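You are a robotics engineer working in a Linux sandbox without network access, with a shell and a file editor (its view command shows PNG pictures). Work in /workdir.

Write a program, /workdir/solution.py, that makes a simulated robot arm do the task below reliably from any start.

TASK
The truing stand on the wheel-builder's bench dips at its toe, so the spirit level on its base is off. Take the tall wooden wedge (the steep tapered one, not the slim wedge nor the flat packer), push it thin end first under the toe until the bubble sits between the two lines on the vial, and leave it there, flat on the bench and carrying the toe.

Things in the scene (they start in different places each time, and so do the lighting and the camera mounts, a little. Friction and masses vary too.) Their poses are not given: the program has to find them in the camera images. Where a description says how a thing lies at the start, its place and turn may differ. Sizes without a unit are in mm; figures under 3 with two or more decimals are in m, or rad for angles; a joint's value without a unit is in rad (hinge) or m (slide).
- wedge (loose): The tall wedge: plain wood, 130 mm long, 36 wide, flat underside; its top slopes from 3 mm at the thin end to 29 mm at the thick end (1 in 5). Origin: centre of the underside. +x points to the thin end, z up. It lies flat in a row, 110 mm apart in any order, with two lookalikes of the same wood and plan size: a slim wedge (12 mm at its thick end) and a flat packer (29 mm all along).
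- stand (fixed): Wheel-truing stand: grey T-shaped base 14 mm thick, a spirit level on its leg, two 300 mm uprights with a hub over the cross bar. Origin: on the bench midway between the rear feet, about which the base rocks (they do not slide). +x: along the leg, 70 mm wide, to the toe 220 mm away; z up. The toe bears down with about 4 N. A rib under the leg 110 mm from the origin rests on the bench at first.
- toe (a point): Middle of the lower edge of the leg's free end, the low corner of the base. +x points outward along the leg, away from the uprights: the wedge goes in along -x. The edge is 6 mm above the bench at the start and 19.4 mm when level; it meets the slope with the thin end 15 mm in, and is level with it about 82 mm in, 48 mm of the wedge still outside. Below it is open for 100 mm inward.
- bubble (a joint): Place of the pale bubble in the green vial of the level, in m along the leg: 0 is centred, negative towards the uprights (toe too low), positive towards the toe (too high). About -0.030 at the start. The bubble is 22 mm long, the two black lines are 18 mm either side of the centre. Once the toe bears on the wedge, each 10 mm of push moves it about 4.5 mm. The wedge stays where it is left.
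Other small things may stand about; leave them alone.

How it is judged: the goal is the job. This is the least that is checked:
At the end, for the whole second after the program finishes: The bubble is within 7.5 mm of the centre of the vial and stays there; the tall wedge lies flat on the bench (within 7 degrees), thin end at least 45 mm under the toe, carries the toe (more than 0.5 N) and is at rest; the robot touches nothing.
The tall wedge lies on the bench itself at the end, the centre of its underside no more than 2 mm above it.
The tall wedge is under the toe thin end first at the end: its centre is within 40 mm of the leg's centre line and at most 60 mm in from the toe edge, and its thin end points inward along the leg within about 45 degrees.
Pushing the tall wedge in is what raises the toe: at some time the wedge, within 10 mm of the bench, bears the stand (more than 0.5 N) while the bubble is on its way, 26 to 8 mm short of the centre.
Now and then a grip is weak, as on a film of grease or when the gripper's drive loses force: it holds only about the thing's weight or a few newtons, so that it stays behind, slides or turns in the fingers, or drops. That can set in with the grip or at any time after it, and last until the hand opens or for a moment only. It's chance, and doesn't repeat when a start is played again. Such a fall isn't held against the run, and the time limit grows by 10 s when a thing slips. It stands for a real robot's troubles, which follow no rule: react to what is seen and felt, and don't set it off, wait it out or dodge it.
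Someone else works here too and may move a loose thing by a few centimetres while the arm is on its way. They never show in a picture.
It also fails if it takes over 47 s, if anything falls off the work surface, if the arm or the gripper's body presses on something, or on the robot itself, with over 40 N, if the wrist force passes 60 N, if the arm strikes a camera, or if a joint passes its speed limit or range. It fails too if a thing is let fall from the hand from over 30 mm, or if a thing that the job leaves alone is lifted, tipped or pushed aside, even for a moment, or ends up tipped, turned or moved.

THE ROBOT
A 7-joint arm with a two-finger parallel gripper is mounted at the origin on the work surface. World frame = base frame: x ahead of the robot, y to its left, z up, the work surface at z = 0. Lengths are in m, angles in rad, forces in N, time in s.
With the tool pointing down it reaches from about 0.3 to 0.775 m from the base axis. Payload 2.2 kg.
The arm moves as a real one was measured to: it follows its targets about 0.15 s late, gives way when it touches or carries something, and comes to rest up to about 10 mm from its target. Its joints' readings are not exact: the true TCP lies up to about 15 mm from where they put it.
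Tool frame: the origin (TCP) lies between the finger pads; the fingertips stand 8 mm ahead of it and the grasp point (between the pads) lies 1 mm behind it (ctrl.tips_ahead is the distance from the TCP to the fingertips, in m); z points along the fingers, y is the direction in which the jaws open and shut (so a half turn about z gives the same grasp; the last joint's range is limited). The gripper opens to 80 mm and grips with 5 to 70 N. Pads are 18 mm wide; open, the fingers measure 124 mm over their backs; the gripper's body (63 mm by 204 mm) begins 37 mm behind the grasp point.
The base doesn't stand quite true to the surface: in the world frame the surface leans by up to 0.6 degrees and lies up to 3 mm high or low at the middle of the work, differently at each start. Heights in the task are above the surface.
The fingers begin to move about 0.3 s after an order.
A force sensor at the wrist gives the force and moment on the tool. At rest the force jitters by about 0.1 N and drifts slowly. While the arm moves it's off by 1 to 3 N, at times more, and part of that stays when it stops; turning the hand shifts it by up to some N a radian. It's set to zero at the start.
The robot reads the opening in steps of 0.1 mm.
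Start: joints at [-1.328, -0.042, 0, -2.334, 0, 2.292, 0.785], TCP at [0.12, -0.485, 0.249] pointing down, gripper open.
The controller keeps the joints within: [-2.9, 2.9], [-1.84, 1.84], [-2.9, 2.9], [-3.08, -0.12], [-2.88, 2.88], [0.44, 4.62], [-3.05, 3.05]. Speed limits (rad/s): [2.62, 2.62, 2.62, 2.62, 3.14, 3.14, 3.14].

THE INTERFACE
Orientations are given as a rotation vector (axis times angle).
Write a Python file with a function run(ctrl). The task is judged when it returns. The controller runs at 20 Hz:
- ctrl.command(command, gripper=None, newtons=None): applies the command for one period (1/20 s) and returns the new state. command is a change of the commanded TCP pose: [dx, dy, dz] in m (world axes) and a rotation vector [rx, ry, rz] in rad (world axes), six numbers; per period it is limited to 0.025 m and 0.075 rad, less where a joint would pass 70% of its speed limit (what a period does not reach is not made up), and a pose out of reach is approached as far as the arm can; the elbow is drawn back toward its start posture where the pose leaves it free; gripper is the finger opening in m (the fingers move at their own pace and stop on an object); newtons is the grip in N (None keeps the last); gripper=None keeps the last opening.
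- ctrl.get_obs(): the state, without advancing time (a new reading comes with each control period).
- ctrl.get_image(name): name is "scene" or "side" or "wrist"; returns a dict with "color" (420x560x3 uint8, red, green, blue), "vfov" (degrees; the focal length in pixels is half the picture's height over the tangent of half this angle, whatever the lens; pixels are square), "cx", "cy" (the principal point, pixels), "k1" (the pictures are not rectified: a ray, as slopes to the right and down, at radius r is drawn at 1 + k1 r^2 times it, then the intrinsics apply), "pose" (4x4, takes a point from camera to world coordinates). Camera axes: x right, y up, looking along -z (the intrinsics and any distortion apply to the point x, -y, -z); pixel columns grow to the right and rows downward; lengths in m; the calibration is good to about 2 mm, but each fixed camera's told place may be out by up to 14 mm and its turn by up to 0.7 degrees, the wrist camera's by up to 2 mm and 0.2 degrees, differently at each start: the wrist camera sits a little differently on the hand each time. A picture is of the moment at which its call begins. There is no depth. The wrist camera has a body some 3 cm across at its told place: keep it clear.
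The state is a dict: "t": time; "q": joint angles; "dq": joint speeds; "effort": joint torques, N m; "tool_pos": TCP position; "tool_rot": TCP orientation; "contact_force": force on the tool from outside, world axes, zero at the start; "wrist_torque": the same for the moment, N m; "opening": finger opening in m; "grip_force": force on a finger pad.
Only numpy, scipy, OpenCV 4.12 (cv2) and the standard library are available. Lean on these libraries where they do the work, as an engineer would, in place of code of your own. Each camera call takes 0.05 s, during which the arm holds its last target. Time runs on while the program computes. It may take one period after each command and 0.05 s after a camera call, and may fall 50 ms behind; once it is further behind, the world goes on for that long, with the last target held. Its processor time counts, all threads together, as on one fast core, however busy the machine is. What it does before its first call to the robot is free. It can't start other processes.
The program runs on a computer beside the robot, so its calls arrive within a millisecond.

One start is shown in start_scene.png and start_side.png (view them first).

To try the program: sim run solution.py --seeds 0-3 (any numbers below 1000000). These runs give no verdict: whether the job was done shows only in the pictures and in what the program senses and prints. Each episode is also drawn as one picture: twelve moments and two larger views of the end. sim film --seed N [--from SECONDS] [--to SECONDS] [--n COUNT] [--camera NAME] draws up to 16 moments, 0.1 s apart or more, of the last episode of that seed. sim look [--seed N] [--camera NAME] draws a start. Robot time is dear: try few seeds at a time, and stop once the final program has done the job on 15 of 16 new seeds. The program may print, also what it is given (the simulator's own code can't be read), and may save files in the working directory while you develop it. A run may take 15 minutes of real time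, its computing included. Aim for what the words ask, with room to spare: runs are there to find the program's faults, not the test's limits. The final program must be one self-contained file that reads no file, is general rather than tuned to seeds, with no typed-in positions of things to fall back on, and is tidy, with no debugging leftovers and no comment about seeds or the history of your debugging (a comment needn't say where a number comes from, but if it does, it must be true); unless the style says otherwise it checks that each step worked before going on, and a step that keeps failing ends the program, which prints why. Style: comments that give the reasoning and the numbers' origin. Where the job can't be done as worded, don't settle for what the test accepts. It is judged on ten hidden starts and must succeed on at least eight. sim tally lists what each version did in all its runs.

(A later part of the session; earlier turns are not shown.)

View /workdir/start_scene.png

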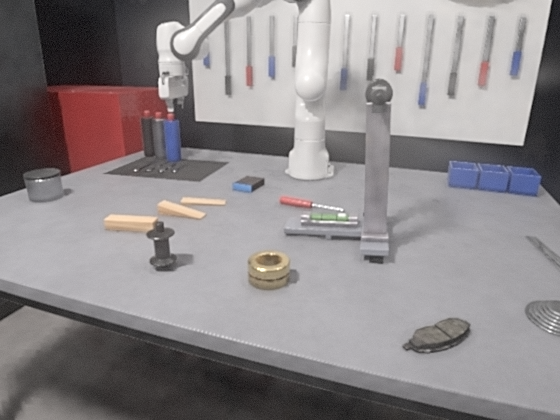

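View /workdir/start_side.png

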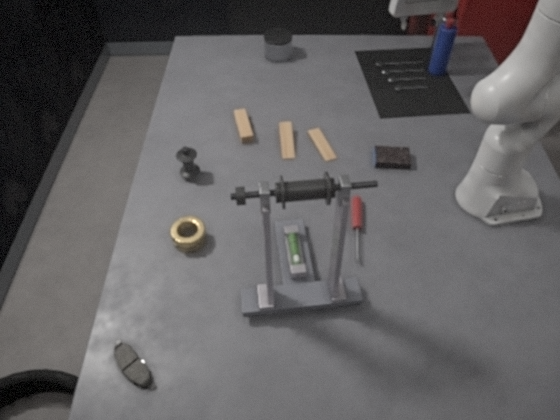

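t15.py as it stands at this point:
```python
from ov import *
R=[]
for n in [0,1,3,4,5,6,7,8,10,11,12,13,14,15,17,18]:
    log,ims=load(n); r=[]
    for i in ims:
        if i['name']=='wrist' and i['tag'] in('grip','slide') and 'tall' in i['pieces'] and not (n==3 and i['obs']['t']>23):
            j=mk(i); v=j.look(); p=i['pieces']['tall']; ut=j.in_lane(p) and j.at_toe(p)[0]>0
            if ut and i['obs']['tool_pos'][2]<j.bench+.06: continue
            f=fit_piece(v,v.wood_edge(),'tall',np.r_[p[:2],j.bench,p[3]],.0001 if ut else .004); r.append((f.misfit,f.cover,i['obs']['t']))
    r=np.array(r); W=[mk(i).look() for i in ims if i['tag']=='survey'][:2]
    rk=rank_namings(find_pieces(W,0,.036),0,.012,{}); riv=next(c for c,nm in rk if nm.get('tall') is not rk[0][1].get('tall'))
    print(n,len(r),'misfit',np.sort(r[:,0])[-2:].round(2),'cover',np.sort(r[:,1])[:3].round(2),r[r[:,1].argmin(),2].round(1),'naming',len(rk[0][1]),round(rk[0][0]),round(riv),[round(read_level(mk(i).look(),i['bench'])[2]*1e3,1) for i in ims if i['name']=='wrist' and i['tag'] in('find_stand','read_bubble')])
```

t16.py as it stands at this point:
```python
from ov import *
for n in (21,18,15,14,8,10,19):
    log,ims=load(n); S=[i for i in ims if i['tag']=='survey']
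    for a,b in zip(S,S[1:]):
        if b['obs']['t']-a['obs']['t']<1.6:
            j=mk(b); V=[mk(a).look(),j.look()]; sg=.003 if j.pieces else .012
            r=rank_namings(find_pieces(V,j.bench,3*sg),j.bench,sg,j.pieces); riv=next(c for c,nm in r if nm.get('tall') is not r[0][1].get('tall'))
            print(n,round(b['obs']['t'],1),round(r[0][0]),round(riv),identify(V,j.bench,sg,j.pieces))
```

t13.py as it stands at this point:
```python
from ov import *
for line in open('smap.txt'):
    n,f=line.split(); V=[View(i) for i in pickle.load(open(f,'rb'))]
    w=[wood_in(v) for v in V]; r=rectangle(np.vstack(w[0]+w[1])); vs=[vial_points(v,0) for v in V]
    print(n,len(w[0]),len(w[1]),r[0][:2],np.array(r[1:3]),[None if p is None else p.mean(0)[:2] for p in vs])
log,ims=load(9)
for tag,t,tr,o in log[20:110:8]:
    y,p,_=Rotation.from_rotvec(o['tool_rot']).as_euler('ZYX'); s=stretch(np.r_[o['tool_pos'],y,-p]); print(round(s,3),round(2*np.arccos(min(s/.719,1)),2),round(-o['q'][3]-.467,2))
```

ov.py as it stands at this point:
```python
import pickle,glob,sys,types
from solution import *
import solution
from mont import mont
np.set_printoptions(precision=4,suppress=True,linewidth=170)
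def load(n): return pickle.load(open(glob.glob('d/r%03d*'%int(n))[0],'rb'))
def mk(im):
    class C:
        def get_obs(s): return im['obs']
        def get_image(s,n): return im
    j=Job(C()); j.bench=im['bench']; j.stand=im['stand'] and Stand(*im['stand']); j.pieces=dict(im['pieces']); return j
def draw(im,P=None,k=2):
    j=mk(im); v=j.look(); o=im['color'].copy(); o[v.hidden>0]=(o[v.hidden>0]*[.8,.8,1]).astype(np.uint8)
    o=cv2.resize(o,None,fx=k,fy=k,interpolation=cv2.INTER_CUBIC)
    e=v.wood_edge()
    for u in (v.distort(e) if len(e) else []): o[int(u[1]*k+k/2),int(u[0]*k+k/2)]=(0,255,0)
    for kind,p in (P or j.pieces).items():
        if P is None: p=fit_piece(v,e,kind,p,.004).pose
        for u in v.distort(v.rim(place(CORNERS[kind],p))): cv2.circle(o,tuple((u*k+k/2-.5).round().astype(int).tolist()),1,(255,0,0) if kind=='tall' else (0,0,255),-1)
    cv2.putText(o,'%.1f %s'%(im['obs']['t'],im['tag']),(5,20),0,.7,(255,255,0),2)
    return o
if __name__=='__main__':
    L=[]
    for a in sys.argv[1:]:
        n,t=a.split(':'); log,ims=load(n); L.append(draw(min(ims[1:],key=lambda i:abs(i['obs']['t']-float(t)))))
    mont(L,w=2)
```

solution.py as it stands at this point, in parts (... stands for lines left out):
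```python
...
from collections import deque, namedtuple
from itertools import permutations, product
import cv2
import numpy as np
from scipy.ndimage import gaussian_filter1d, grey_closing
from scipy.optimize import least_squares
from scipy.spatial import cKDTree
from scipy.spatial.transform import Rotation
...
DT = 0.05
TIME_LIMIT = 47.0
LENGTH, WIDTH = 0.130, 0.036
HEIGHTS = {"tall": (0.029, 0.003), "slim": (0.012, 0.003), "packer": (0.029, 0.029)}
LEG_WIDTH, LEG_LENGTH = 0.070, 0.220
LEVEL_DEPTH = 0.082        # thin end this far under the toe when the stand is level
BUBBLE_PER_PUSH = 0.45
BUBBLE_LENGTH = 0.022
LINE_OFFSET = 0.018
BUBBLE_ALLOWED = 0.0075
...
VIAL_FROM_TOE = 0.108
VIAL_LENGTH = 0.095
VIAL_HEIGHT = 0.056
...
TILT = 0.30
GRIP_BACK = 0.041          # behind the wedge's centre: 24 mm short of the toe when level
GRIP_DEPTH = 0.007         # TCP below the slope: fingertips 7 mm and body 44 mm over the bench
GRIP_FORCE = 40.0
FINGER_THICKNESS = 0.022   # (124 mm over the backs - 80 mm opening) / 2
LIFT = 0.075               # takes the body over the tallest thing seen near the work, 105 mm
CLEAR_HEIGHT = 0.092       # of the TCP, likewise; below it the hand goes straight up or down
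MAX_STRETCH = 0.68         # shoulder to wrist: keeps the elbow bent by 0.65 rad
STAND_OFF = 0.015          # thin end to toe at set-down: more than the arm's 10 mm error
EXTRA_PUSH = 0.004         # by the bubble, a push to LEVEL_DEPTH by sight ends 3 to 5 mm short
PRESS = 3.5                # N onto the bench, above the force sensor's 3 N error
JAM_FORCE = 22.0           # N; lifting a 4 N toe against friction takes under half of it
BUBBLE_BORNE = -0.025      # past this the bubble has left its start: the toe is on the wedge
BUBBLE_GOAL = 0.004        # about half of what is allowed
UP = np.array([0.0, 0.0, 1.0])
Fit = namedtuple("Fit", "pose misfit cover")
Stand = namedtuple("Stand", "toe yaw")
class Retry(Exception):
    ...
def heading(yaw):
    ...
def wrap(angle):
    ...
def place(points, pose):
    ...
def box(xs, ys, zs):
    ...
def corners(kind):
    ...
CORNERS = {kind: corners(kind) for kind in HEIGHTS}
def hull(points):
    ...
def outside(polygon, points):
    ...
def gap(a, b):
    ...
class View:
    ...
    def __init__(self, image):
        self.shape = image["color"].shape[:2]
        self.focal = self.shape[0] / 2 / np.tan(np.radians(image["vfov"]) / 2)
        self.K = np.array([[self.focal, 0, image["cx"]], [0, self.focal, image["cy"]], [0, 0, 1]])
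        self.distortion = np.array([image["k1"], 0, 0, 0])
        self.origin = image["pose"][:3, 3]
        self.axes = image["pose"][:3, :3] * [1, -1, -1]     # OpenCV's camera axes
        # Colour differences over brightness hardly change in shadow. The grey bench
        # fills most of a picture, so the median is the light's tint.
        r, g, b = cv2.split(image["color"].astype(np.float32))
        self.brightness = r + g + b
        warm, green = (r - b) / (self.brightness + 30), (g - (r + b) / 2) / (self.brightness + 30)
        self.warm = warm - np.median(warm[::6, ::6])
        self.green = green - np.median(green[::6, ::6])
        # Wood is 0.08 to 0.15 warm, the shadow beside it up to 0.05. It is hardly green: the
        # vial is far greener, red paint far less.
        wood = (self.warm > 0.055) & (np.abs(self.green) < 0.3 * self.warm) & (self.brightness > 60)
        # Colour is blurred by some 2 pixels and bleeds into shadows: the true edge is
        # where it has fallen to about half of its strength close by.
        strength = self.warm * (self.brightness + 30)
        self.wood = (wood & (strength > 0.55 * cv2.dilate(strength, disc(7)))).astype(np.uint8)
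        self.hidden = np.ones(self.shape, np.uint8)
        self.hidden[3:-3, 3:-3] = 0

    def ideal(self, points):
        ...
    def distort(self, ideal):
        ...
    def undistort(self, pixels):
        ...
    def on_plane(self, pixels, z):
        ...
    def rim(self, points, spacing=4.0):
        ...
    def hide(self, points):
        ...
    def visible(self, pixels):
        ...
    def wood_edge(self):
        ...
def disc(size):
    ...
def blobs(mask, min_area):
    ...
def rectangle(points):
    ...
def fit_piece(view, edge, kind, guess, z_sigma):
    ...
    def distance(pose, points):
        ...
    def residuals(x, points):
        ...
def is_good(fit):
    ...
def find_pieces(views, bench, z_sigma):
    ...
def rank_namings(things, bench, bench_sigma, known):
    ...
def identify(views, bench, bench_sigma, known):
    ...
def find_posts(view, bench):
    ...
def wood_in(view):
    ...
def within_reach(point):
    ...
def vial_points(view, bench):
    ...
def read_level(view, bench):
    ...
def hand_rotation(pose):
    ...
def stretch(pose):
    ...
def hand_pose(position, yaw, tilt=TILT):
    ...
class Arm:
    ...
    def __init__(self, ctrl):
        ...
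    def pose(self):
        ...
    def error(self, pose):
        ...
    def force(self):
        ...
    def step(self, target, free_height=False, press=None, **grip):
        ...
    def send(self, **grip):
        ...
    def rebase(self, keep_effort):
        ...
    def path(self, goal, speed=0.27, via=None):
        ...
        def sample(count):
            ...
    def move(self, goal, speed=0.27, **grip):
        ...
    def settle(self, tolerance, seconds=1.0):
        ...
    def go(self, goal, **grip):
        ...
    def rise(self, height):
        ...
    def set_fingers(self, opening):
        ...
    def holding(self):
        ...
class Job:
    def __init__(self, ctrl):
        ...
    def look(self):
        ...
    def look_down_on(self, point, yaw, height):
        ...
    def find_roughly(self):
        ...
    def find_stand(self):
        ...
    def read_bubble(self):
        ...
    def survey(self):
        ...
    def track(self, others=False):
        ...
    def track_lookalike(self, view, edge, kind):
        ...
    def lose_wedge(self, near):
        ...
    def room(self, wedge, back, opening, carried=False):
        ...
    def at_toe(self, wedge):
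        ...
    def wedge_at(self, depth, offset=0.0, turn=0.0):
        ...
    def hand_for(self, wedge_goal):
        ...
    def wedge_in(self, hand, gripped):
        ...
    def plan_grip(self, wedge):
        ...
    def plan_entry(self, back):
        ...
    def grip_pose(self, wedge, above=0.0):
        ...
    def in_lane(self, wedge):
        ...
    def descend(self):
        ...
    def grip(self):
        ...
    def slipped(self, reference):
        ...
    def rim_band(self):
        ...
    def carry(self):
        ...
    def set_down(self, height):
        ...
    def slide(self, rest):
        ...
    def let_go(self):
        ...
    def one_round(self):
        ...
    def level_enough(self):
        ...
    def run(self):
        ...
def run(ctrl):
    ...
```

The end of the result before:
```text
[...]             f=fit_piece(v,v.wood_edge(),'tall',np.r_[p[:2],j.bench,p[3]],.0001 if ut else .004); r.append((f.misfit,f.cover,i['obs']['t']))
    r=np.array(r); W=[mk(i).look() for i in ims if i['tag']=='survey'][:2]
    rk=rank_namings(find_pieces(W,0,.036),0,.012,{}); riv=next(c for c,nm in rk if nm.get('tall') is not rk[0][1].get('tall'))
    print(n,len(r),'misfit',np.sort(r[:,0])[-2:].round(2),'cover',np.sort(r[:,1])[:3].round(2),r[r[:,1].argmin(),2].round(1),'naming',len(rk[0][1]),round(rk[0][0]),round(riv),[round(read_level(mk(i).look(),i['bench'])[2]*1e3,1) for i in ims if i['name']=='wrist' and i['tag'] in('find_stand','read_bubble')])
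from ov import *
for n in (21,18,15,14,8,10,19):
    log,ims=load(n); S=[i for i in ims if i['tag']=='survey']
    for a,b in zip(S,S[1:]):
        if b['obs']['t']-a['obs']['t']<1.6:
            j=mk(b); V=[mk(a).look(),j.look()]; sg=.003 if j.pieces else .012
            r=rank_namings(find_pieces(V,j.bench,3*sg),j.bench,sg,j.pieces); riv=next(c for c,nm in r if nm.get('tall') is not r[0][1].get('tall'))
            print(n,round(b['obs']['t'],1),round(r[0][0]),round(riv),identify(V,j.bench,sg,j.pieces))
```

```bash
cd /workdir && sed -n 315,722p solution.py
```

```bash
cd /workdir && cp solution.py prev.py; python3 t15.py > t15_old.txt; python3 t16.py > t16_old.txt; python3 t13.py | head -25 > t13_old.txt; cat t15_old.txt; ls d
```

```text
        # Something upright fills its outline at a low and at a high level alike.
        low, high = (hull(view.on_plane(blob, bench + z)[:, :2]).astype(np.float32) for z in (0.02, 0.05))
        area, footprint = cv2.intersectConvexConvex(low, high)
        if area > 1e-4:
            posts.append(footprint.reshape(-1, 2).astype(float))
    return posts


def wood_in(view):
    """World points on the outlines of the wooden pieces, whole or half hidden, in a fixed camera."""
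    found = []
    for blob in blobs(view.wood, 50):
        points = view.on_plane(blob, 0.012)
        centre, length, width, _ = rectangle(points)
        at = tuple(blob.astype(int).T[::-1])
        hue = np.median(view.green[at] / view.warm[at])
        bright = np.median(view.brightness[at]) > 0.65 * np.median(view.brightness[::6, ::6])
        if bright and -0.17 < hue < 0.17 and within_reach(centre) and 0.06 < length < 0.4 and width > 0.025:
            found.append((hue, points))
    # The hue of wood shifts with the light, but that of brass stays some 0.1 above it.
    return [points for hue, points in found if hue < min(h for h, _ in found) + 0.06]


def within_reach(point):
    return 0.25 < np.hypot(point[0], point[1]) < 0.85


def vial_points(view, bench):
    """World points around the green of the vial, or None."""
    # From afar the thin vial's colour is washed out, so go by the greenest there is.
    green = np.where((view.warm < 1.2 * view.green) & (view.brightness > 90), view.green, 0)
    mask = (green > np.clip(0.6 * cv2.blur(green, (5, 5)).max(), 0.035, 0.07)).astype(np.uint8)
    parts = [(len(blob), view.on_plane(blob, bench + VIAL_HEIGHT)) for blob in blobs(mask, 6)]
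    parts = [part for part in parts if within_reach(part[1].mean(0))]
    if not parts:
        return None
    # The lines and the bubble may cut the green into several parts.
    largest = max(parts, key=lambda part: part[0])[1].mean(0)
    return np.vstack([p for _, p in parts if np.linalg.norm(p.mean(0) - largest) < 0.8 * VIAL_LENGTH])


def read_level(view, bench):
    """The vial's centre, a yaw along it and the bubble's place in that direction, or None."""
    points = vial_points(view, bench)
    if points is None:
        return None
    centre, length, _, yaw = rectangle(points)
    if abs(length - VIAL_LENGTH) > 0.016:
        return None
    # Resample the vial on a 0.25 mm grid, rows along it.
    along, across = np.arange(-0.044, 0.044, 0.00025), np.arange(-0.006, 0.0061, 0.0005)
    grid = place(box(along, across, [0]), np.r_[centre, yaw])
    pixels = view.distort(view.ideal(grid)).reshape(len(along), len(across), 2).astype(np.float32)
    green, bright = (cv2.remap(layer, pixels, None, cv2.INTER_LINEAR) for layer in (view.green, view.brightness))
    # The lines: the darkest pair of thin bands that are about the right distance apart.
    profile = gaussian_filter1d(np.log(bright + 30).mean(1), 1.5)
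    dark = grey_closing(profile, 17) - profile
    spacing = 2 * LINE_OFFSET * length / VIAL_LENGTH
    pairs = ((np.abs(along[None] - along[:, None] - spacing) < 0.004)
             & (np.abs(along[None] + along[:, None]) / 2 < 0.006))
    score = np.where(pairs, dark[None] + dark[:, None], -np.inf)
    faint, clear = sorted(np.unravel_index(score.argmax(), score.shape), key=lambda i: dark[i])
    # The bubble: the stretch of its length that is least green.
    core = green[:, np.abs(across) < 0.003].mean(1)
    pale = (core < 0.5 * np.percentile(core, 70)).astype(float)
    share = np.convolve(pale, np.ones(int(BUBBLE_LENGTH / 0.00025)), "same") * 0.00025 / BUBBLE_LENGTH
    if dark[clear] < 0.08 or share.max() < 0.6:
        return None
    bubble = along[share > share.max() - 0.03].mean()
    lines = along[[clear, faint]]
    if dark[faint] < 0.08 or abs(lines[1] - bubble) < 0.009:
        # The bubble hides a line that it stands on; the other one tells where that is.
        lines[1] = lines[0] - spacing * np.sign(lines[0])
        if abs(lines[1] - bubble) > 0.016:
            return None
    middle, half = lines.mean(), np.ptp(lines) / 2
    # The lines' known spacing gives the scale, and so the true distance from the camera.
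    scale = LINE_OFFSET / half
    return view.origin + scale * (centre + heading(yaw) * middle - view.origin), yaw, scale * (bubble - middle)


# ---------------------------------------------------------------- moving

def hand_rotation(pose):
    return Rotation.from_euler("ZYX", [pose[3], -pose[4], np.pi])


def stretch(pose):
    """Distance from shoulder to wrist for a hand pose; the arm is straight at 0.719.

    The arm has a Franka's lengths: shoulder 0.333 up, wrist 0.211 behind the TCP and 0.088 inward.
    """
    back = pose[:3] + 0.211 * (np.cos(pose[4]) * UP - np.sin(pose[4]) * heading(pose[3]))
    return np.hypot(np.hypot(back[0], back[1]) - 0.088, back[2] - 0.333)


def hand_pose(position, yaw, tilt=TILT):
    # Of the yaws a whole turn apart, take the one that the last joint reaches: its range
    # is centred where the yaw is 0.785 more than the bearing from the base.
    middle = np.arctan2(position[1], position[0]) + 0.785
    return np.r_[position, middle + wrap(yaw - middle), tilt]


class Arm:
    """Smooth moves, with PI feedback against the joints' friction."""

    def __init__(self, ctrl):
        self.ctrl = ctrl
        self.obs = ctrl.get_obs()
        self.target = self.pose()
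        self.sent = (self.obs["tool_pos"], Rotation.from_rotvec(self.obs["tool_rot"]))
        self.recent = deque([self.target] * 5, maxlen=5)    # the arm follows 0.15 s late
        self.trim = np.zeros(6)
        self.boost = np.zeros(6)
        self.lowering_trim = np.zeros(6)

    def pose(self):
        yaw, pitch, _ = Rotation.from_rotvec(self.obs["tool_rot"]).as_euler("ZYX")
        return hand_pose(self.obs["tool_pos"], yaw, -pitch)

    def error(self, pose):
        turn = hand_rotation(pose) * Rotation.from_rotvec(self.obs["tool_rot"]).inv()
        return np.r_[pose[:3] - self.obs["tool_pos"], turn.as_rotvec()]

    def force(self):
        return self.obs["contact_force"]

    def step(self, target, free_height=False, press=None, **grip):
        """One period towards target.

        With free_height the feedback leaves the height alone. With press = (N, force at
        rest) it sets the height so as to press down that hard.
        """
        self.target = np.array(target, float)
        self.recent.append(self.target)
        travel = np.abs(self.recent[-1] - self.recent[0])
        error = self.error(self.recent[0])
        if free_height or press is not None:
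            error[2] = 0.0
        if press is not None:
            self.trim[2] += 0.00012 * (self.force()[2] - press[1][2] - press[0])
        if travel[:3].max() > 0.02 or travel[3:].max() > 0.05:
            # At speed, lag would be mistaken for friction.
            error[:] = 0.0
            self.trim *= 0.9
        limit = np.repeat([0.025, 0.05], 3)
        self.trim = np.clip(self.trim + 0.14 * error, -limit, limit)
        self.boost += 0.6 * (0.5 * error - self.boost)
        self.send(**grip)

    def send(self, **grip):
        offset = self.trim + self.boost
        position = self.target[:3] + offset[:3]
        rotation = Rotation.from_rotvec(offset[3:]) * hand_rotation(self.target)
        command = np.r_[position - self.sent[0], (rotation * self.sent[1].inv()).as_rotvec()]
        self.sent = (position, rotation)
        self.obs = self.ctrl.command(command, **grip)

    def rebase(self, keep_effort):
        """Aim at where the hand is, with the command kept, or dropped to take the load off."""
        pose = self.pose()
        turn = self.sent[1] * hand_rotation(pose).inv()
        self.trim = np.r_[self.sent[0] - pose[:3], turn.as_rotvec()] * keep_effort
        self.boost = np.zeros(6)
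        self.target = pose
        self.recent.extend([pose] * 5)

    def path(self, goal, speed=0.27, via=None):
        """Targets to goal at a mean speed, bent towards via. The peaks, pi/2 times the
        mean, stay under the controller's 0.5 m/s and 1.5 rad/s."""
        start = self.target
        via = (start + goal) / 2 if via is None else via
        legs = np.array([via - start, goal - via])
        seconds = max(2 * np.linalg.norm(legs[:, :3], axis=1).max() / speed,
                      2 * np.linalg.norm(legs[:, 3:], axis=1).max() / 0.88, 0.4)

        def sample(count):
            s = (1 - np.cos(np.linspace(0, np.pi, count + 1)[:, None])) / 2
            return (1 - s) ** 2 * start + 2 * s * (1 - s) * via + s ** 2 * goal

        # Far out the elbow turns fast, and the controller drops what passes 1.8 rad/s.
        elbow = 2 * np.arccos(np.minimum([stretch(pose) / 0.719 for pose in sample(20)], 1.0))
        seconds = max(seconds, 20 * np.abs(np.diff(elbow)).max() / 1.3)
        return sample(int(seconds / DT) + 1)[1:]

    def move(self, goal, speed=0.27, **grip):
        for target in self.path(goal, speed):
            self.step(target, **grip)

    def settle(self, tolerance, seconds=1.0):
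        for i in range(int(seconds / DT)):
            self.step(self.target)
            if (i >= 3 and np.linalg.norm(self.error(self.target)[:3]) < tolerance
                    and np.abs(self.obs["dq"]).max() < 0.05):
                break

    def go(self, goal, **grip):
        """Move through free space and make sure of arriving."""
        for _ in range(2):
            self.move(goal, **grip)
            self.settle(0.008, 0.6)
            if np.linalg.norm(self.error(goal)[:3]) < 0.015:
                return
            # The controller has dropped part of the way: count on from where the hand is.
            self.rebase(keep_effort=False)
            self.sent = (self.target[:3], hand_rotation(self.target))
        raise Retry("the arm does not get to where it is sent")

    def rise(self, height):
        """Straight up to a height, if not above it already; slowly, for the feedback to act."""
        if self.target[2] < height - 0.008:
            # Friction reverses with the motion, so going up takes the opposite trim to going down.
            self.trim = -self.lowering_trim
            self.move(np.r_[self.target[:2], height, self.target[3:]], 0.06)

    def set_fingers(self, opening):
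        """Open or close, and wait out the fingers' 0.3 s delay and their travel."""
        widths = []
        for i in range(40):
            self.send(gripper=opening, newtons=GRIP_FORCE)
            widths.append(self.obs["opening"])
            if i >= 9 and np.ptp(widths[-3:]) < 0.0003:
                break

    def holding(self):
        return abs(self.obs["opening"] - WIDTH) < 0.004


# ---------------------------------------------------------------- the job

class Job:
    def __init__(self, ctrl):
        self.ctrl = ctrl
        self.arm = Arm(ctrl)
        self.bench = 0.0           # as the joint readings have it, up to 18 mm off at first
        self.bench_sigma = 0.012
        self.stand = None
        self.bubble = None         # last reading, while the wedge has not been moved since
        self.pieces = {}
        self.posts = []
        self.search_at = None
        self.poor_light = False
        self.back, self.opening = GRIP_BACK, 0.08

    # ---- looking

    def look(self):
        """A wrist picture with the hand and the stand's leg marked as hiding what is behind."""
        view = View(self.ctrl.get_image("wrist"))
        obs = self.arm.obs
        rotation = Rotation.from_rotvec(obs["tool_rot"])
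        inner = obs["opening"] / 2 - 0.003
        parts = [box((-0.012, 0.012), (side * inner, side * (inner + width)), zs) for side in (-1, 1)
                 for width, zs in ((0.024, (-0.02, 0.011)), (0.032, (-0.04, -0.01)))]
        parts.append(box((-0.019, 0.019), (-0.1, 0.1), (-0.06, -0.036)))    # the body's narrow underside
        for part in parts:
            view.hide(rotation.apply(part) + obs["tool_pos"])
        if self.stand is not None:
            leg = box((-0.005, LEG_LENGTH), (-LEG_WIDTH / 2 - 0.005, LEG_WIDTH / 2 + 0.005), (0.004, 0.036))
            view.hide(place(leg, np.r_[self.stand.toe[:2], self.bench, self.stand.yaw]))
        return view

    def look_down_on(self, point, yaw, height):
        """Picture from above a point; with the hand's tilt the camera looks straight down."""
        # The wrist camera sits 68 mm along the tool's x, 25 mm along its y and 84 mm behind.
        offset = hand_rotation([0, 0, 0, yaw, TILT]).apply([0.068, 0.025, -0.084])
        self.arm.rise(self.bench + CLEAR_HEIGHT)
        pose = hand_pose(np.r_[point[:2], self.bench + height] - offset, yaw)
        while stretch(pose) > MAX_STRETCH:
            pose[:2] *= 0.99
        self.arm.go(pose)
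        return self.look()

    def find_roughly(self):
        """The vial and the middle of the row. The stand may hide some of either from one camera."""
        views = [View(self.ctrl.get_image(name)) for name in ("side", "scene")]
        vials = [points for points in (vial_points(view, 0.0) for view in views) if points is not None]
        wood = [points for view in views for points in wood_in(view)]
        if not vials or not wood:
            raise Retry("the fixed cameras do not show the vial and the wedges")
        return vials[0].mean(0), rectangle(np.vstack(wood))[0]

    def find_stand(self):
        vial, self.search_at = self.find_roughly()
        # Come from the wedges' side and stop short of the vial: the uprights are beyond it.
        yaw = np.arctan2(*(vial - self.search_at)[1::-1])
        for short, height in ((0.04, 0.25), (0.02, 0.29), (0.06, 0.31)):
            view = self.look_down_on(vial - short * heading(yaw), yaw, height)
            level = read_level(view, self.bench)
            if level is not None and abs(level[2]) > 0.012:
                centre, along, bubble = level
                inward = along if bubble > 0 else along + np.pi     # the bubble is at the high end
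                self.stand = Stand(centre - VIAL_FROM_TOE * heading(inward), wrap(inward))
                return
        raise Retry("cannot make out the spirit level")

    def read_bubble(self):
        toe, yaw = self.stand
        for inward, height in ((0.09, 0.22), (0.10, 0.25), (0.07, 0.27)):
            level = read_level(self.look_down_on(toe + inward * heading(yaw), yaw, height), self.bench)
            if level is not None:
                return -level[2] * np.sign(np.cos(level[1] - yaw))
        raise Retry("cannot read the bubble")

    def survey(self):
        """Tell the tall wedge from its lookalikes, from two viewpoints or more."""
        yaw, views = self.stand.yaw, []
        for side, back, height in ((-0.055, 0.03, 0.30), (0.055, 0.03, 0.30), (-0.04, 0.07, 0.33), (0.09, 0.0, 0.35)):
            point = self.search_at - back * heading(yaw) + side * heading(yaw + np.pi / 2)
            views.append(self.look_down_on(point, yaw, height))
            found = identify(views[-2:], self.bench, self.bench_sigma, self.pieces) if len(views) > 1 else {}
            if found:
                if not self.pieces:
                    self.bench, self.bench_sigma = np.mean([pose[2] for pose in found.values()]), 0.003
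                    self.posts = [post for view in views for post in find_posts(view, self.bench)]
                elif np.linalg.norm(found["tall"][:2] - self.search_at[:2]) < 0.006:
                    self.poor_light = True      # it had not moved: glare or shadow may have spoilt its outline
                self.pieces.update(found)
                return
        raise Retry("cannot tell which piece is the tall wedge")

    def track(self, others=False):
        """Refit the wedge where it was last seen, and the lookalikes too if asked."""
        before = np.r_[self.pieces["tall"][:2], self.bench, self.pieces["tall"][3]]
        # Too little shows of a wedge under the toe to tell its height by its size,
        # and with the fingers down beside it, too little to fit at all.
        under_toe = self.in_lane(before) and self.at_toe(before)[0] > 0
        if under_toe and self.arm.pose()[2] < self.bench + 0.06:
            return before
        view = self.look()
        edge = view.wood_edge()
        fit = fit_piece(view, edge, "tall", before, z_sigma=0.0001 if under_toe else 0.004)
        if not (is_good(fit) or self.poor_light and fit.cover > 0.6) or abs(fit.pose[2] - before[2]) > 0.012:
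            self.lose_wedge(before)
            raise Retry("the wedge is not where it was")
        self.pieces["tall"], self.bench = fit.pose, fit.pose[2]
        if others:
            edge = edge[outside(hull(view.ideal(place(CORNERS["tall"], fit.pose))), edge) > 4.0]
            for kind in self.pieces.keys() - {"tall"}:
                self.track_lookalike(view, edge, kind)
        return fit.pose

    def track_lookalike(self, view, edge, kind):
        """Follow a lookalike that is well in view, even if it was moved by a few centimetres."""
        before = self.pieces[kind]
        if view.visible(view.distort(view.rim(place(CORNERS[kind], before)))).mean() < 0.6:
            return
        for dx, dy in product((0, -0.025, 0.025), repeat=2):
            fit = fit_piece(view, edge, kind, before + [dx, dy, 0, 0], z_sigma=0.004)
            if is_good(fit):
                self.pieces[kind] = fit.pose
                return

    def lose_wedge(self, near):
        self.search_at = np.array(near[:3])
        self.pieces.pop("tall", None)

    # ---- geometry of the task

    def room(self, wedge, back, opening, carried=False):
        """Clearance of the hand around a wedge, and of the wedge if carried, from what must stay."""
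        half = opening / 2 + FINGER_THICKNESS
        low = [box((-back - 0.018, -back + 0.012), (-half, half), [0])] + [CORNERS["tall"]] * carried
        body = box((-back - 0.06, -back + 0.028), (-0.102, 0.102), [0])     # leaning or not, up to 105 mm
        lookalikes = [place(CORNERS[kind], pose) for kind, pose in self.pieces.items() if kind != "tall"]
        pairs = list(product(low, lookalikes)) + list(product([body], self.posts))
        return min((gap(place(part, wedge), other) for part, other in pairs), default=1.0)

    def at_toe(self, wedge):
        """The thin end's depth under the toe and offset from the leg's line, and the wedge's turn."""
        toe, yaw = self.stand
        tip = wedge[:3] + LENGTH / 2 * heading(wedge[3]) - toe
        return tip @ heading(yaw), tip @ heading(yaw + np.pi / 2), wrap(wedge[3] - yaw)

    def wedge_at(self, depth, offset=0.0, turn=0.0):
        """The inverse of at_toe."""
        toe, yaw = self.stand
        tip = toe + depth * heading(yaw) + offset * heading(yaw + np.pi / 2)
        return np.r_[(tip - LENGTH / 2 * heading(yaw + turn))[:2], self.bench, yaw + turn]

    def hand_for(self, wedge_goal):
        """The hand pose that brings the gripped wedge to a pose."""
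        wedge, hand = self.pieces["tall"], self.arm.pose()
        turn = wrap(wedge_goal[3] - wedge[3])
        position = place(hand[:3] - wedge[:3], np.r_[wedge_goal[:3], turn])
        return hand_pose(position, hand[3] + turn, hand[4])

    def wedge_in(self, hand, gripped):
        """Where a hand pose puts the wedge; gripped is (hand, wedge) at the time of the grip."""
        turn = hand[3] - gripped[0][3]
        return np.r_[place(gripped[1][:3] - gripped[0][:3], np.r_[hand[:3], turn]), gripped[1][3] + turn]

    def plan_grip(self, wedge):
        """Choose the opening and the place along the wedge that keep the hand off the rest."""
        if self.in_lane(wedge):
            # A wedge that is too far in has to be taken nearer its end.
            backs = [GRIP_BACK + np.clip(self.at_toe(wedge)[0] - LEVEL_DEPTH, 0, 0.016)]
        else:
            backs = [GRIP_BACK, GRIP_BACK + 0.012, 0.02, 0.0]
        options = []
        for opening, back in product((0.066, 0.060, 0.055, 0.050, 0.045), backs):
            # Room outside the fingers counts as much as room inside them; 9 mm is ample.
            room = min(self.room(wedge, back, opening), (opening - WIDTH) / 2)
            # A grip further forward cannot slide the wedge all the way, and costs a round.
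            score = min(room, 0.009) + 0.05 * room - 0.04 * abs(back - GRIP_BACK) - 0.003 * (back < GRIP_BACK)
            options.append((score, room, back, opening))
        _, room, self.back, self.opening = max(options)
        return room
```

```text
0 6 misfit [0.73 2.08] cover [0.99 1.   1.  ] 10.6 naming 3 20 47 [np.float64(30.1), np.float64(0.5)]
1 9 misfit [1.41 1.61] cover [0.99 0.99 1.  ] 7.9 naming 3 30 46 [np.float64(30.0), np.float64(-0.9)]
3 11 misfit [1.06 1.4 ] cover [0.58 0.99 1.  ] 22.4 naming 3 404 427 [np.float64(30.2), np.float64(1.2)]
4 10 misfit [0.5  0.53] cover [1. 1. 1.] 8.5 naming 3 38 229 [np.float64(30.0), np.float64(0.2)]
5 9 misfit [0.58 0.84] cover [1. 1. 1.] 7.9 naming 3 50 173 [np.float64(29.8), np.float64(0.6)]
6 10 misfit [0.57 0.64] cover [1. 1. 1.] 8.8 naming 3 81 202 [np.float64(29.6), np.float64(0.7)]
7 10 misfit [0.68 0.76] cover [0.99 1.   1.  ] 9.4 naming 3 122 228 [np.float64(30.0), np.float64(1.8)]
8 18 misfit [0.99 1.34] cover [0.99 0.99 1.  ] 22.7 naming 3 135 229 [np.float64(30.0), np.float64(0.9)]
10 10 misfit [0.62 0.73] cover [1. 1. 1.] 8.4 naming 2 51 189 [np.float64(29.9), np.float64(3.4)]
11 10 misfit [0.55 0.6 ] cover [1. 1. 1.] 7.8 naming 3 39 167 [np.float64(29.9), np.float64(-0.6)]
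12 10 misfit [0.77 0.77] cover [0.99 1.   1.  ] 9.4 naming 3 92 197 [np.float64(30.3), np.float64(0.2)]
13 9 misfit [0.59 0.62] cover [1. 1. 1.] 8.7 naming 3 28 111 [np.float64(29.6), np.float64(-0.4)]
14 28 misfit [0.65 0.67] cover [1. 1. 1.] 8.1 naming 3 73 224 [np.float64(30.3), np.float64(0.2)]
15 23 misfit [1.72 1.76] cover [0.55 0.88 0.95] 27.5 naming 3 141 151 [np.float64(30.1), np.float64(7.8)]
17 28 misfit [0.72 0.76] cover [0.99 0.99 0.99] 11.1 naming 3 29 114 [np.float64(29.8), np.float64(-1.0)]
18 32 misfit [0.79 0.8 ] cover [1. 1. 1.] 9.1 naming 3 130 198 [np.float64(29.7), np.float64(28.6), np.float64(-0.4)]
e0.pkl
e1_0.pkl
r000_81219.pkl
r001_81219.pkl
r002_81219.pkl
r003_81219.pkl
r004_2355.pkl
r005_2200.pkl
r006_2310.pkl
r007_2242.pkl
r008_3257.pkl
r009_4696.pkl
r010_2342.pkl
r011_2240.pkl
r012_2384.pkl
r013_2429.pkl
r014_4180.pkl
r015_4697.pkl
r016_4696.pkl
r017_4145.pkl
r018_5651.pkl
r019_3418.pkl
r020_3078.pkl
r021_2095.pkl
r022_4226.pkl
r023_3196.pkl
r024_1465.pkl
s_28121934.pkl
s_48476797.pkl
s_48571669.pkl
s_48953502.pkl
s_49141451.pkl
s_49306350.pkl
s_49330593.pkl
s_49455500.pkl
s_49755563.pkl
s_49915373.pkl
s_50133091.pkl
s_50359574.pkl
s_50803924.pkl
s_50895829.pkl
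s_51158530.pkl
s_51244747.pkl
s_51462823.pkl
s_51665780.pkl
s_51915325.pkl
s_52135305.pkl
s_52323239.pkl
s_53016593.pkl
s_53346589.pkl
s_53384855.pkl
s_53548738.pkl
s_53630969.pkl
```

```bash
cd /workdir && cat > e.py <<'E'
from ed import *
between('''        # Wood is 0.08 to 0.15 warm''','''        # Colour is blurred''','''        # Lit wood is over 0.08 warm. In shade it is over 0.095, and the shadow beside it, lit by
        # the wood, up to 0.085. It is hardly green: the vial is far greener, red paint far less.
        shade = self.brightness < 0.75 * np.median(self.brightness[::6, ::6])
        wood = ((self.warm > np.where(shade, 0.088, 0.055)) & (np.abs(self.green) < 0.3 * self.warm)
                & (self.brightness > 60))
''')
save()
E
cat ed.py; python3 e.py; sed -n 118,140p solution.py
sed -i 's/17,18\]/17,18,19,20,21,22,23,24]/' t15.py; python3 t15.py | sed 's/np.float64//g'; python3 t16.py > t16_new.txt; python3 t13.py | head -25 > t13_new.txt; paste -d'\n' t16_old.txt t16_new.txt | cut -c1-150; diff t13_old.txt t13_new.txt; python3 ov.py 24:8.6 24:13.7
```

View /workdir/m.png

```text
s=open('solution.py').read()
def rep(a,b):
    global s
    assert s.count(a)==1,(s.count(a),a); s=s.replace(a,b)
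def between(a,b,new):
    global s
    i=s.index(a); j=s.index(b,i); s=s[:i]+new+s[j:]
def save(): open('solution.py','w').write(s)
# ---------------------------------------------------------------- seeing

class View:
    """One picture with its camera model and the colour measures for wood and vial."""

    def __init__(self, image):
        self.shape = image["color"].shape[:2]
        self.focal = self.shape[0] / 2 / np.tan(np.radians(image["vfov"]) / 2)
        self.K = np.array([[self.focal, 0, image["cx"]], [0, self.focal, image["cy"]], [0, 0, 1]])
        self.distortion = np.array([image["k1"], 0, 0, 0])
        self.origin = image["pose"][:3, 3]
        self.axes = image["pose"][:3, :3] * [1, -1, -1]     # OpenCV's camera axes
        # Colour differences over brightness hardly change in shadow. The grey bench
        # fills most of a picture, so the median is the light's tint.
        r, g, b = cv2.split(image["color"].astype(np.float32))
        self.brightness = r + g + b
        warm, green = (r - b) / (self.brightness + 30), (g - (r + b) / 2) / (self.brightness + 30)
        self.warm = warm - np.median(warm[::6, ::6])
        self.green = green - np.median(green[::6, ::6])
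        # Lit wood is over 0.08 warm. In shade it is over 0.095, and the shadow beside it, lit by
        # the wood, up to 0.085. It is hardly green: the vial is far greener, red paint far less.
        shade = self.brightness < 0.75 * np.median(self.brightness[::6, ::6])
        wood = ((self.warm > np.where(shade, 0.088, 0.055)) & (np.abs(self.green) < 0.3 * self.warm)
0 6 misfit [0.73 2.08] cover [0.99 1.   1.  ] 10.6 naming 3 28 55 [(30.1), (0.5)]
1 9 misfit [1.41 1.61] cover [0.99 0.99 1.  ] 7.9 naming 3 31 48 [(30.0), (-0.9)]
3 11 misfit [1.06 1.4 ] cover [0.58 0.99 1.  ] 22.4 naming 3 404 427 [(30.2), (1.2)]
4 10 misfit [0.56 0.69] cover [0.93 0.99 1.  ] 10.1 naming 3 39 230 [(30.0), (0.2)]
5 9 misfit [0.53 0.66] cover [1. 1. 1.] 7.9 naming 3 51 166 [(29.8), (0.6)]
6 10 misfit [0.63 0.69] cover [1. 1. 1.] 8.8 naming 3 89 196 [(29.6), (0.7)]
7 10 misfit [0.68 0.76] cover [0.99 1.   1.  ] 9.4 naming 3 131 235 [(30.0), (1.8)]
8 18 misfit [0.99 1.34] cover [0.99 0.99 1.  ] 22.7 naming 3 146 237 [(30.0), (0.9)]
10 10 misfit [0.74 0.96] cover [1. 1. 1.] 8.4 naming 2 65 213 [(29.9), (3.4)]
11 10 misfit [0.55 0.6 ] cover [1. 1. 1.] 7.8 naming 3 55 176 [(29.9), (-0.6)]
12 10 misfit [0.77 0.77] cover [0.99 1.   1.  ] 9.4 naming 3 123 224 [(30.3), (0.2)]
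13 9 misfit [0.56 0.63] cover [1. 1. 1.] 8.7 naming 3 41 130 [(29.6), (-0.4)]
14 28 misfit [0.65 0.67] cover [1. 1. 1.] 8.1 naming 3 144 229 [(30.3), (0.2)]
15 23 misfit [0.8 0.9] cover [0.55 1.   1.  ] 27.5 naming 3 145 171 [(30.1), (7.8)]
17 28 misfit [0.72 0.76] cover [0.99 0.99 0.99] 11.1 naming 3 29 114 [(29.8), (-1.0)]
18 32 misfit [0.81 0.83] cover [0.99 0.99 1.  ] 17.6 naming 3 134 202 [(29.7), (28.6), (-0.4)]
19 13 misfit [0.74 0.76] cover [0.99 0.99 1.  ] 13.6 naming 3 149 170 [(30.1), (7.2), (-1.0)]
20 14 misfit [0.6  0.84] cover [0.99 1.   1.  ] 9.3 naming 3 29 108 [(30.2), (-2.5), (0.1)]
21 14 misfit [0.66 0.69] cover [1. 1. 1.] 7.7 naming 3 192 243 [(30.4)]
22 28 misfit [0.77 0.8 ] cover [0.99 1.   1.  ] 19.4 naming 3 192 243 [(30.4), (-0.5)]
23 14 misfit [1.05 1.07] cover [0.89 0.97 0.97] 9.8 naming 3 148 275 [(29.7), (14.8), (0.0)]
24 6 misfit [1.31 1.35] cover [0.89 0.92 0.94] 13.7 naming 3 70 196 [(29.8)]
21 6.3 120 182 {'slim': array([ 0.528 , -0.2765,  0.0034,  1.6256]), 'tall': array([ 0.4134, -0.2504,  0.0077,  1.7274]), 'packer': array([ 0.653 , -0
21 6.3 192 243 {'slim': array([ 0.528 , -0.2765,  0.0034,  1.6256]), 'tall': array([ 0.4135, -0.2503,  0.0081,  1.7274]), 'packer': array([ 0.6516, -0
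21 16.4 57 126 {'slim': array([ 0.5313, -0.2756,  0.0035,  1.6288]), 'packer': array([ 0.6555, -0.2122,  0.0064,  1.7338]), 'tall': array([ 0.4644, -0
21 16.4 196 216 {}
18 7.5 130 198 {'tall': array([ 0.5376, -0.2582,  0.0131,  1.7503]), 'packer': array([ 0.6296, -0.2472,  0.0092,  1.3567]), 'slim': array([ 0.4127, -0
18 7.5 134 202 {'tall': array([ 0.5376, -0.2582,  0.0131,  1.7503]), 'packer': array([ 0.6296, -0.2472,  0.0094,  1.3558]), 'slim': array([ 0.4125, -0
18 16.2 107 221 {'tall': array([ 0.5407, -0.2636,  0.011 ,  1.7438]), 'slim': array([ 0.4117, -0.1963,  0.0058,  1.6007]), 'packer': array([ 0.629 , -
18 16.2 100 221 {'tall': array([ 0.5407, -0.2636,  0.011 ,  1.7438]), 'slim': array([ 0.4114, -0.1962,  0.0044,  1.5998]), 'packer': array([ 0.629 , -
18 46.3 26 46 {'tall': array([0.4226, 0.155 , 0.005 , 1.3995])}
18 46.3 28 46 {'tall': array([0.4226, 0.1549, 0.005 , 1.3983])}
15 6.8 141 151 {}
15 6.8 145 171 {}
15 8.2 22 95 {'packer': array([ 0.619 , -0.224 ,  0.0037,  4.5285]), 'slim': array([ 0.5395, -0.2101,  0.0034,  1.1574]), 'tall': array([ 0.4097, -0.2
15 8.2 44 90 {'packer': array([ 0.619 , -0.2239,  0.0034,  1.3859]), 'slim': array([ 0.5395, -0.21  ,  0.0033,  1.1571]), 'tall': array([ 0.4107, -0.2
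15 29.7 21 51 {'tall': array([0.6284, 0.1585, 0.0045, 1.7259])}
15 29.7 23 51 {'tall': array([0.6283, 0.1584, 0.0043, 1.7282])}
15 36.1 17 48 {'tall': array([0.6286, 0.1589, 0.0051, 1.7239])}
15 36.1 17 48 {'tall': array([0.6286, 0.1589, 0.0051, 1.7239])}
15 42.5 17 49 {'tall': array([0.6285, 0.159 , 0.005 , 1.7284])}
15 42.5 18 49 {'tall': array([0.6284, 0.1589, 0.0049, 1.7298])}
14 6.7 73 224 {'packer': array([ 0.3913, -0.2462,  0.004 ,  4.7569]), 'tall': array([ 0.5205, -0.2439,  0.0066,  1.6759]), 'slim': array([ 0.6831, -0.
14 6.7 144 229 {'packer': array([ 0.3886, -0.2466, -0.0001,  4.7511]), 'tall': array([ 0.5205, -0.2439,  0.0066,  1.6759]), 'slim': array([ 0.6831, -0
14 25.2 108 234 {'packer': array([ 0.3914, -0.2464,  0.0078,  4.7635]), 'tall': array([ 0.5303, -0.2476,  0.0072,  1.6626]), 'slim': array([ 0.6834, -
14 25.2 137 249 {'packer': array([ 0.39  , -0.247 ,  0.0016,  4.7509]), 'tall': array([ 0.5303, -0.2476,  0.0074,  1.6636]), 'slim': array([ 0.6833, -
8 6.5 135 229 {'slim': array([ 0.4439, -0.2329,  0.0008,  1.5779]), 'packer': array([ 0.5136, -0.2024,  0.0041,  4.6553]), 'tall': array([ 0.651 , -0.
8 6.5 146 237 {'slim': array([ 0.4439, -0.2329,  0.0008,  1.5779]), 'packer': array([ 0.5136, -0.2024,  0.0041,  4.6553]), 'tall': array([ 0.6501, -0.
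8 21.7 33 50 {'tall': array([0.5564, 0.0281, 0.0065, 1.4209])}
8 21.7 32 50 {'tall': array([0.5565, 0.0281, 0.0063, 1.4207])}
10 7.2 51 189 {'tall': array([ 0.6428, -0.2513,  0.003 ,  1.6086]), 'slim': array([ 0.4993, -0.2237,  0.0003,  1.7266])}
10 7.2 65 213 {'tall': array([ 0.6427, -0.2513,  0.0032,  1.6086]), 'slim': array([ 0.4994, -0.2237,  0.0006,  1.727 ])}
19 7.0 146 152 {}
19 7.0 149 170 {}
19 8.4 24 106 {'packer': array([ 0.619 , -0.2241,  0.004 ,  1.3844]), 'slim': array([ 0.5396, -0.2101,  0.0037,  1.1566]), 'tall': array([ 0.4094, -0.
19 8.4 43 108 {'packer': array([ 0.6191, -0.2239,  0.0036,  1.3843]), 'slim': array([ 0.5397, -0.2101,  0.0042,  1.1569]), 'tall': array([ 0.4106, -0.
2c2
< 4 3 3 [ 0.4931 -0.2042] [0.3382 0.178 ] [array([0.5817, 0.1519]), array([0.5744, 0.1479])]
---
> 4 3 3 [ 0.4934 -0.2061] [0.3382 0.1742] [array([0.5817, 0.1519]), array([0.5744, 0.1479])]
4c4
< 6 3 3 [ 0.5341 -0.2238] [0.3282 0.226 ] [array([0.5174, 0.1786]), array([0.544 , 0.1793])]
---
> 6 3 3 [ 0.5319 -0.2236] [0.3238 0.226 ] [array([0.5174, 0.1786]), array([0.544 , 0.1793])]
9,11c9,11
< 11 3 2 [ 0.5201 -0.2514] [0.2851 0.1775] [array([0.4663, 0.1031]), array([0.4852, 0.1083])]
< 12 3 2 [ 0.5216 -0.2241] [0.281  0.2066] [array([0.4383, 0.2995]), array([0.4975, 0.3143])]
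< 13 3 3 [ 0.5405 -0.2306] [0.3005 0.2134] [array([0.5779, 0.117 ]), array([0.6166, 0.1399])]
---
> 11 3 2 [ 0.5178 -0.2522] [0.2787 0.1764] [array([0.4663, 0.1031]), array([0.4852, 0.1083])]
> 12 3 2 [ 0.5214 -0.2247] [0.2844 0.2023] [array([0.4383, 0.2995]), array([0.4975, 0.3143])]
> 13 3 3 [ 0.5356 -0.2308] [0.2907 0.2134] [array([0.5779, 0.117 ]), array([0.6166, 0.1399])]
14c14
< 16 3 2 [ 0.5583 -0.1919] [0.3116 0.2041] [array([0.4847, 0.2989]), array([0.5412, 0.3305])]
---
> 16 3 2 [ 0.5584 -0.1922] [0.312  0.2036] [array([0.4847, 0.2989]), array([0.5412, 0.3305])]
17c17
< 19 3 2 [ 0.5492 -0.1898] [0.2704 0.1904] [array([0.5284, 0.3225]), array([0.5276, 0.3256])]
---
> 19 3 2 [ 0.5492 -0.1901] [0.2704 0.1898] [array([0.5284, 0.3225]), array([0.5276, 0.3256])]
21,22c21,22
< 23 3 2 [ 0.5358 -0.2181] [0.3296 0.2004] [array([0.547 , 0.1464]), array([0.5765, 0.1662])]
< 24 3 2 [ 0.5579 -0.1923] [0.2426 0.2049] [array([0.6476, 0.145 ]), array([0.6749, 0.1744])]
---
> 23 3 2 [ 0.536  -0.2194] [0.3296 0.1978] [array([0.547 , 0.1464]), array([0.5765, 0.1662])]
> 24 3 2 [ 0.556  -0.1922] [0.2388 0.2049] [array([0.6476, 0.145 ]), array([0.6749, 0.1744])]
24,25c24,25
< 26 2 3 [ 0.5374 -0.2041] [0.3393 0.1846] [array([0.5585, 0.0888]), array([0.6097, 0.112 ])]
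< 27 3 1 [ 0.5534 -0.2402] [0.3095 0.1703] [array([0.5177, 0.2891]), array([0.5823, 0.3059])]
---
> 26 2 3 [ 0.5345 -0.2037] [0.3335 0.1846] [array([0.5585, 0.0888]), array([0.6097, 0.112 ])]
> 27 3 1 [ 0.5525 -0.2416] [0.3112 0.1684] [array([0.5177, 0.2891]), array([0.5823, 0.3059])]
```

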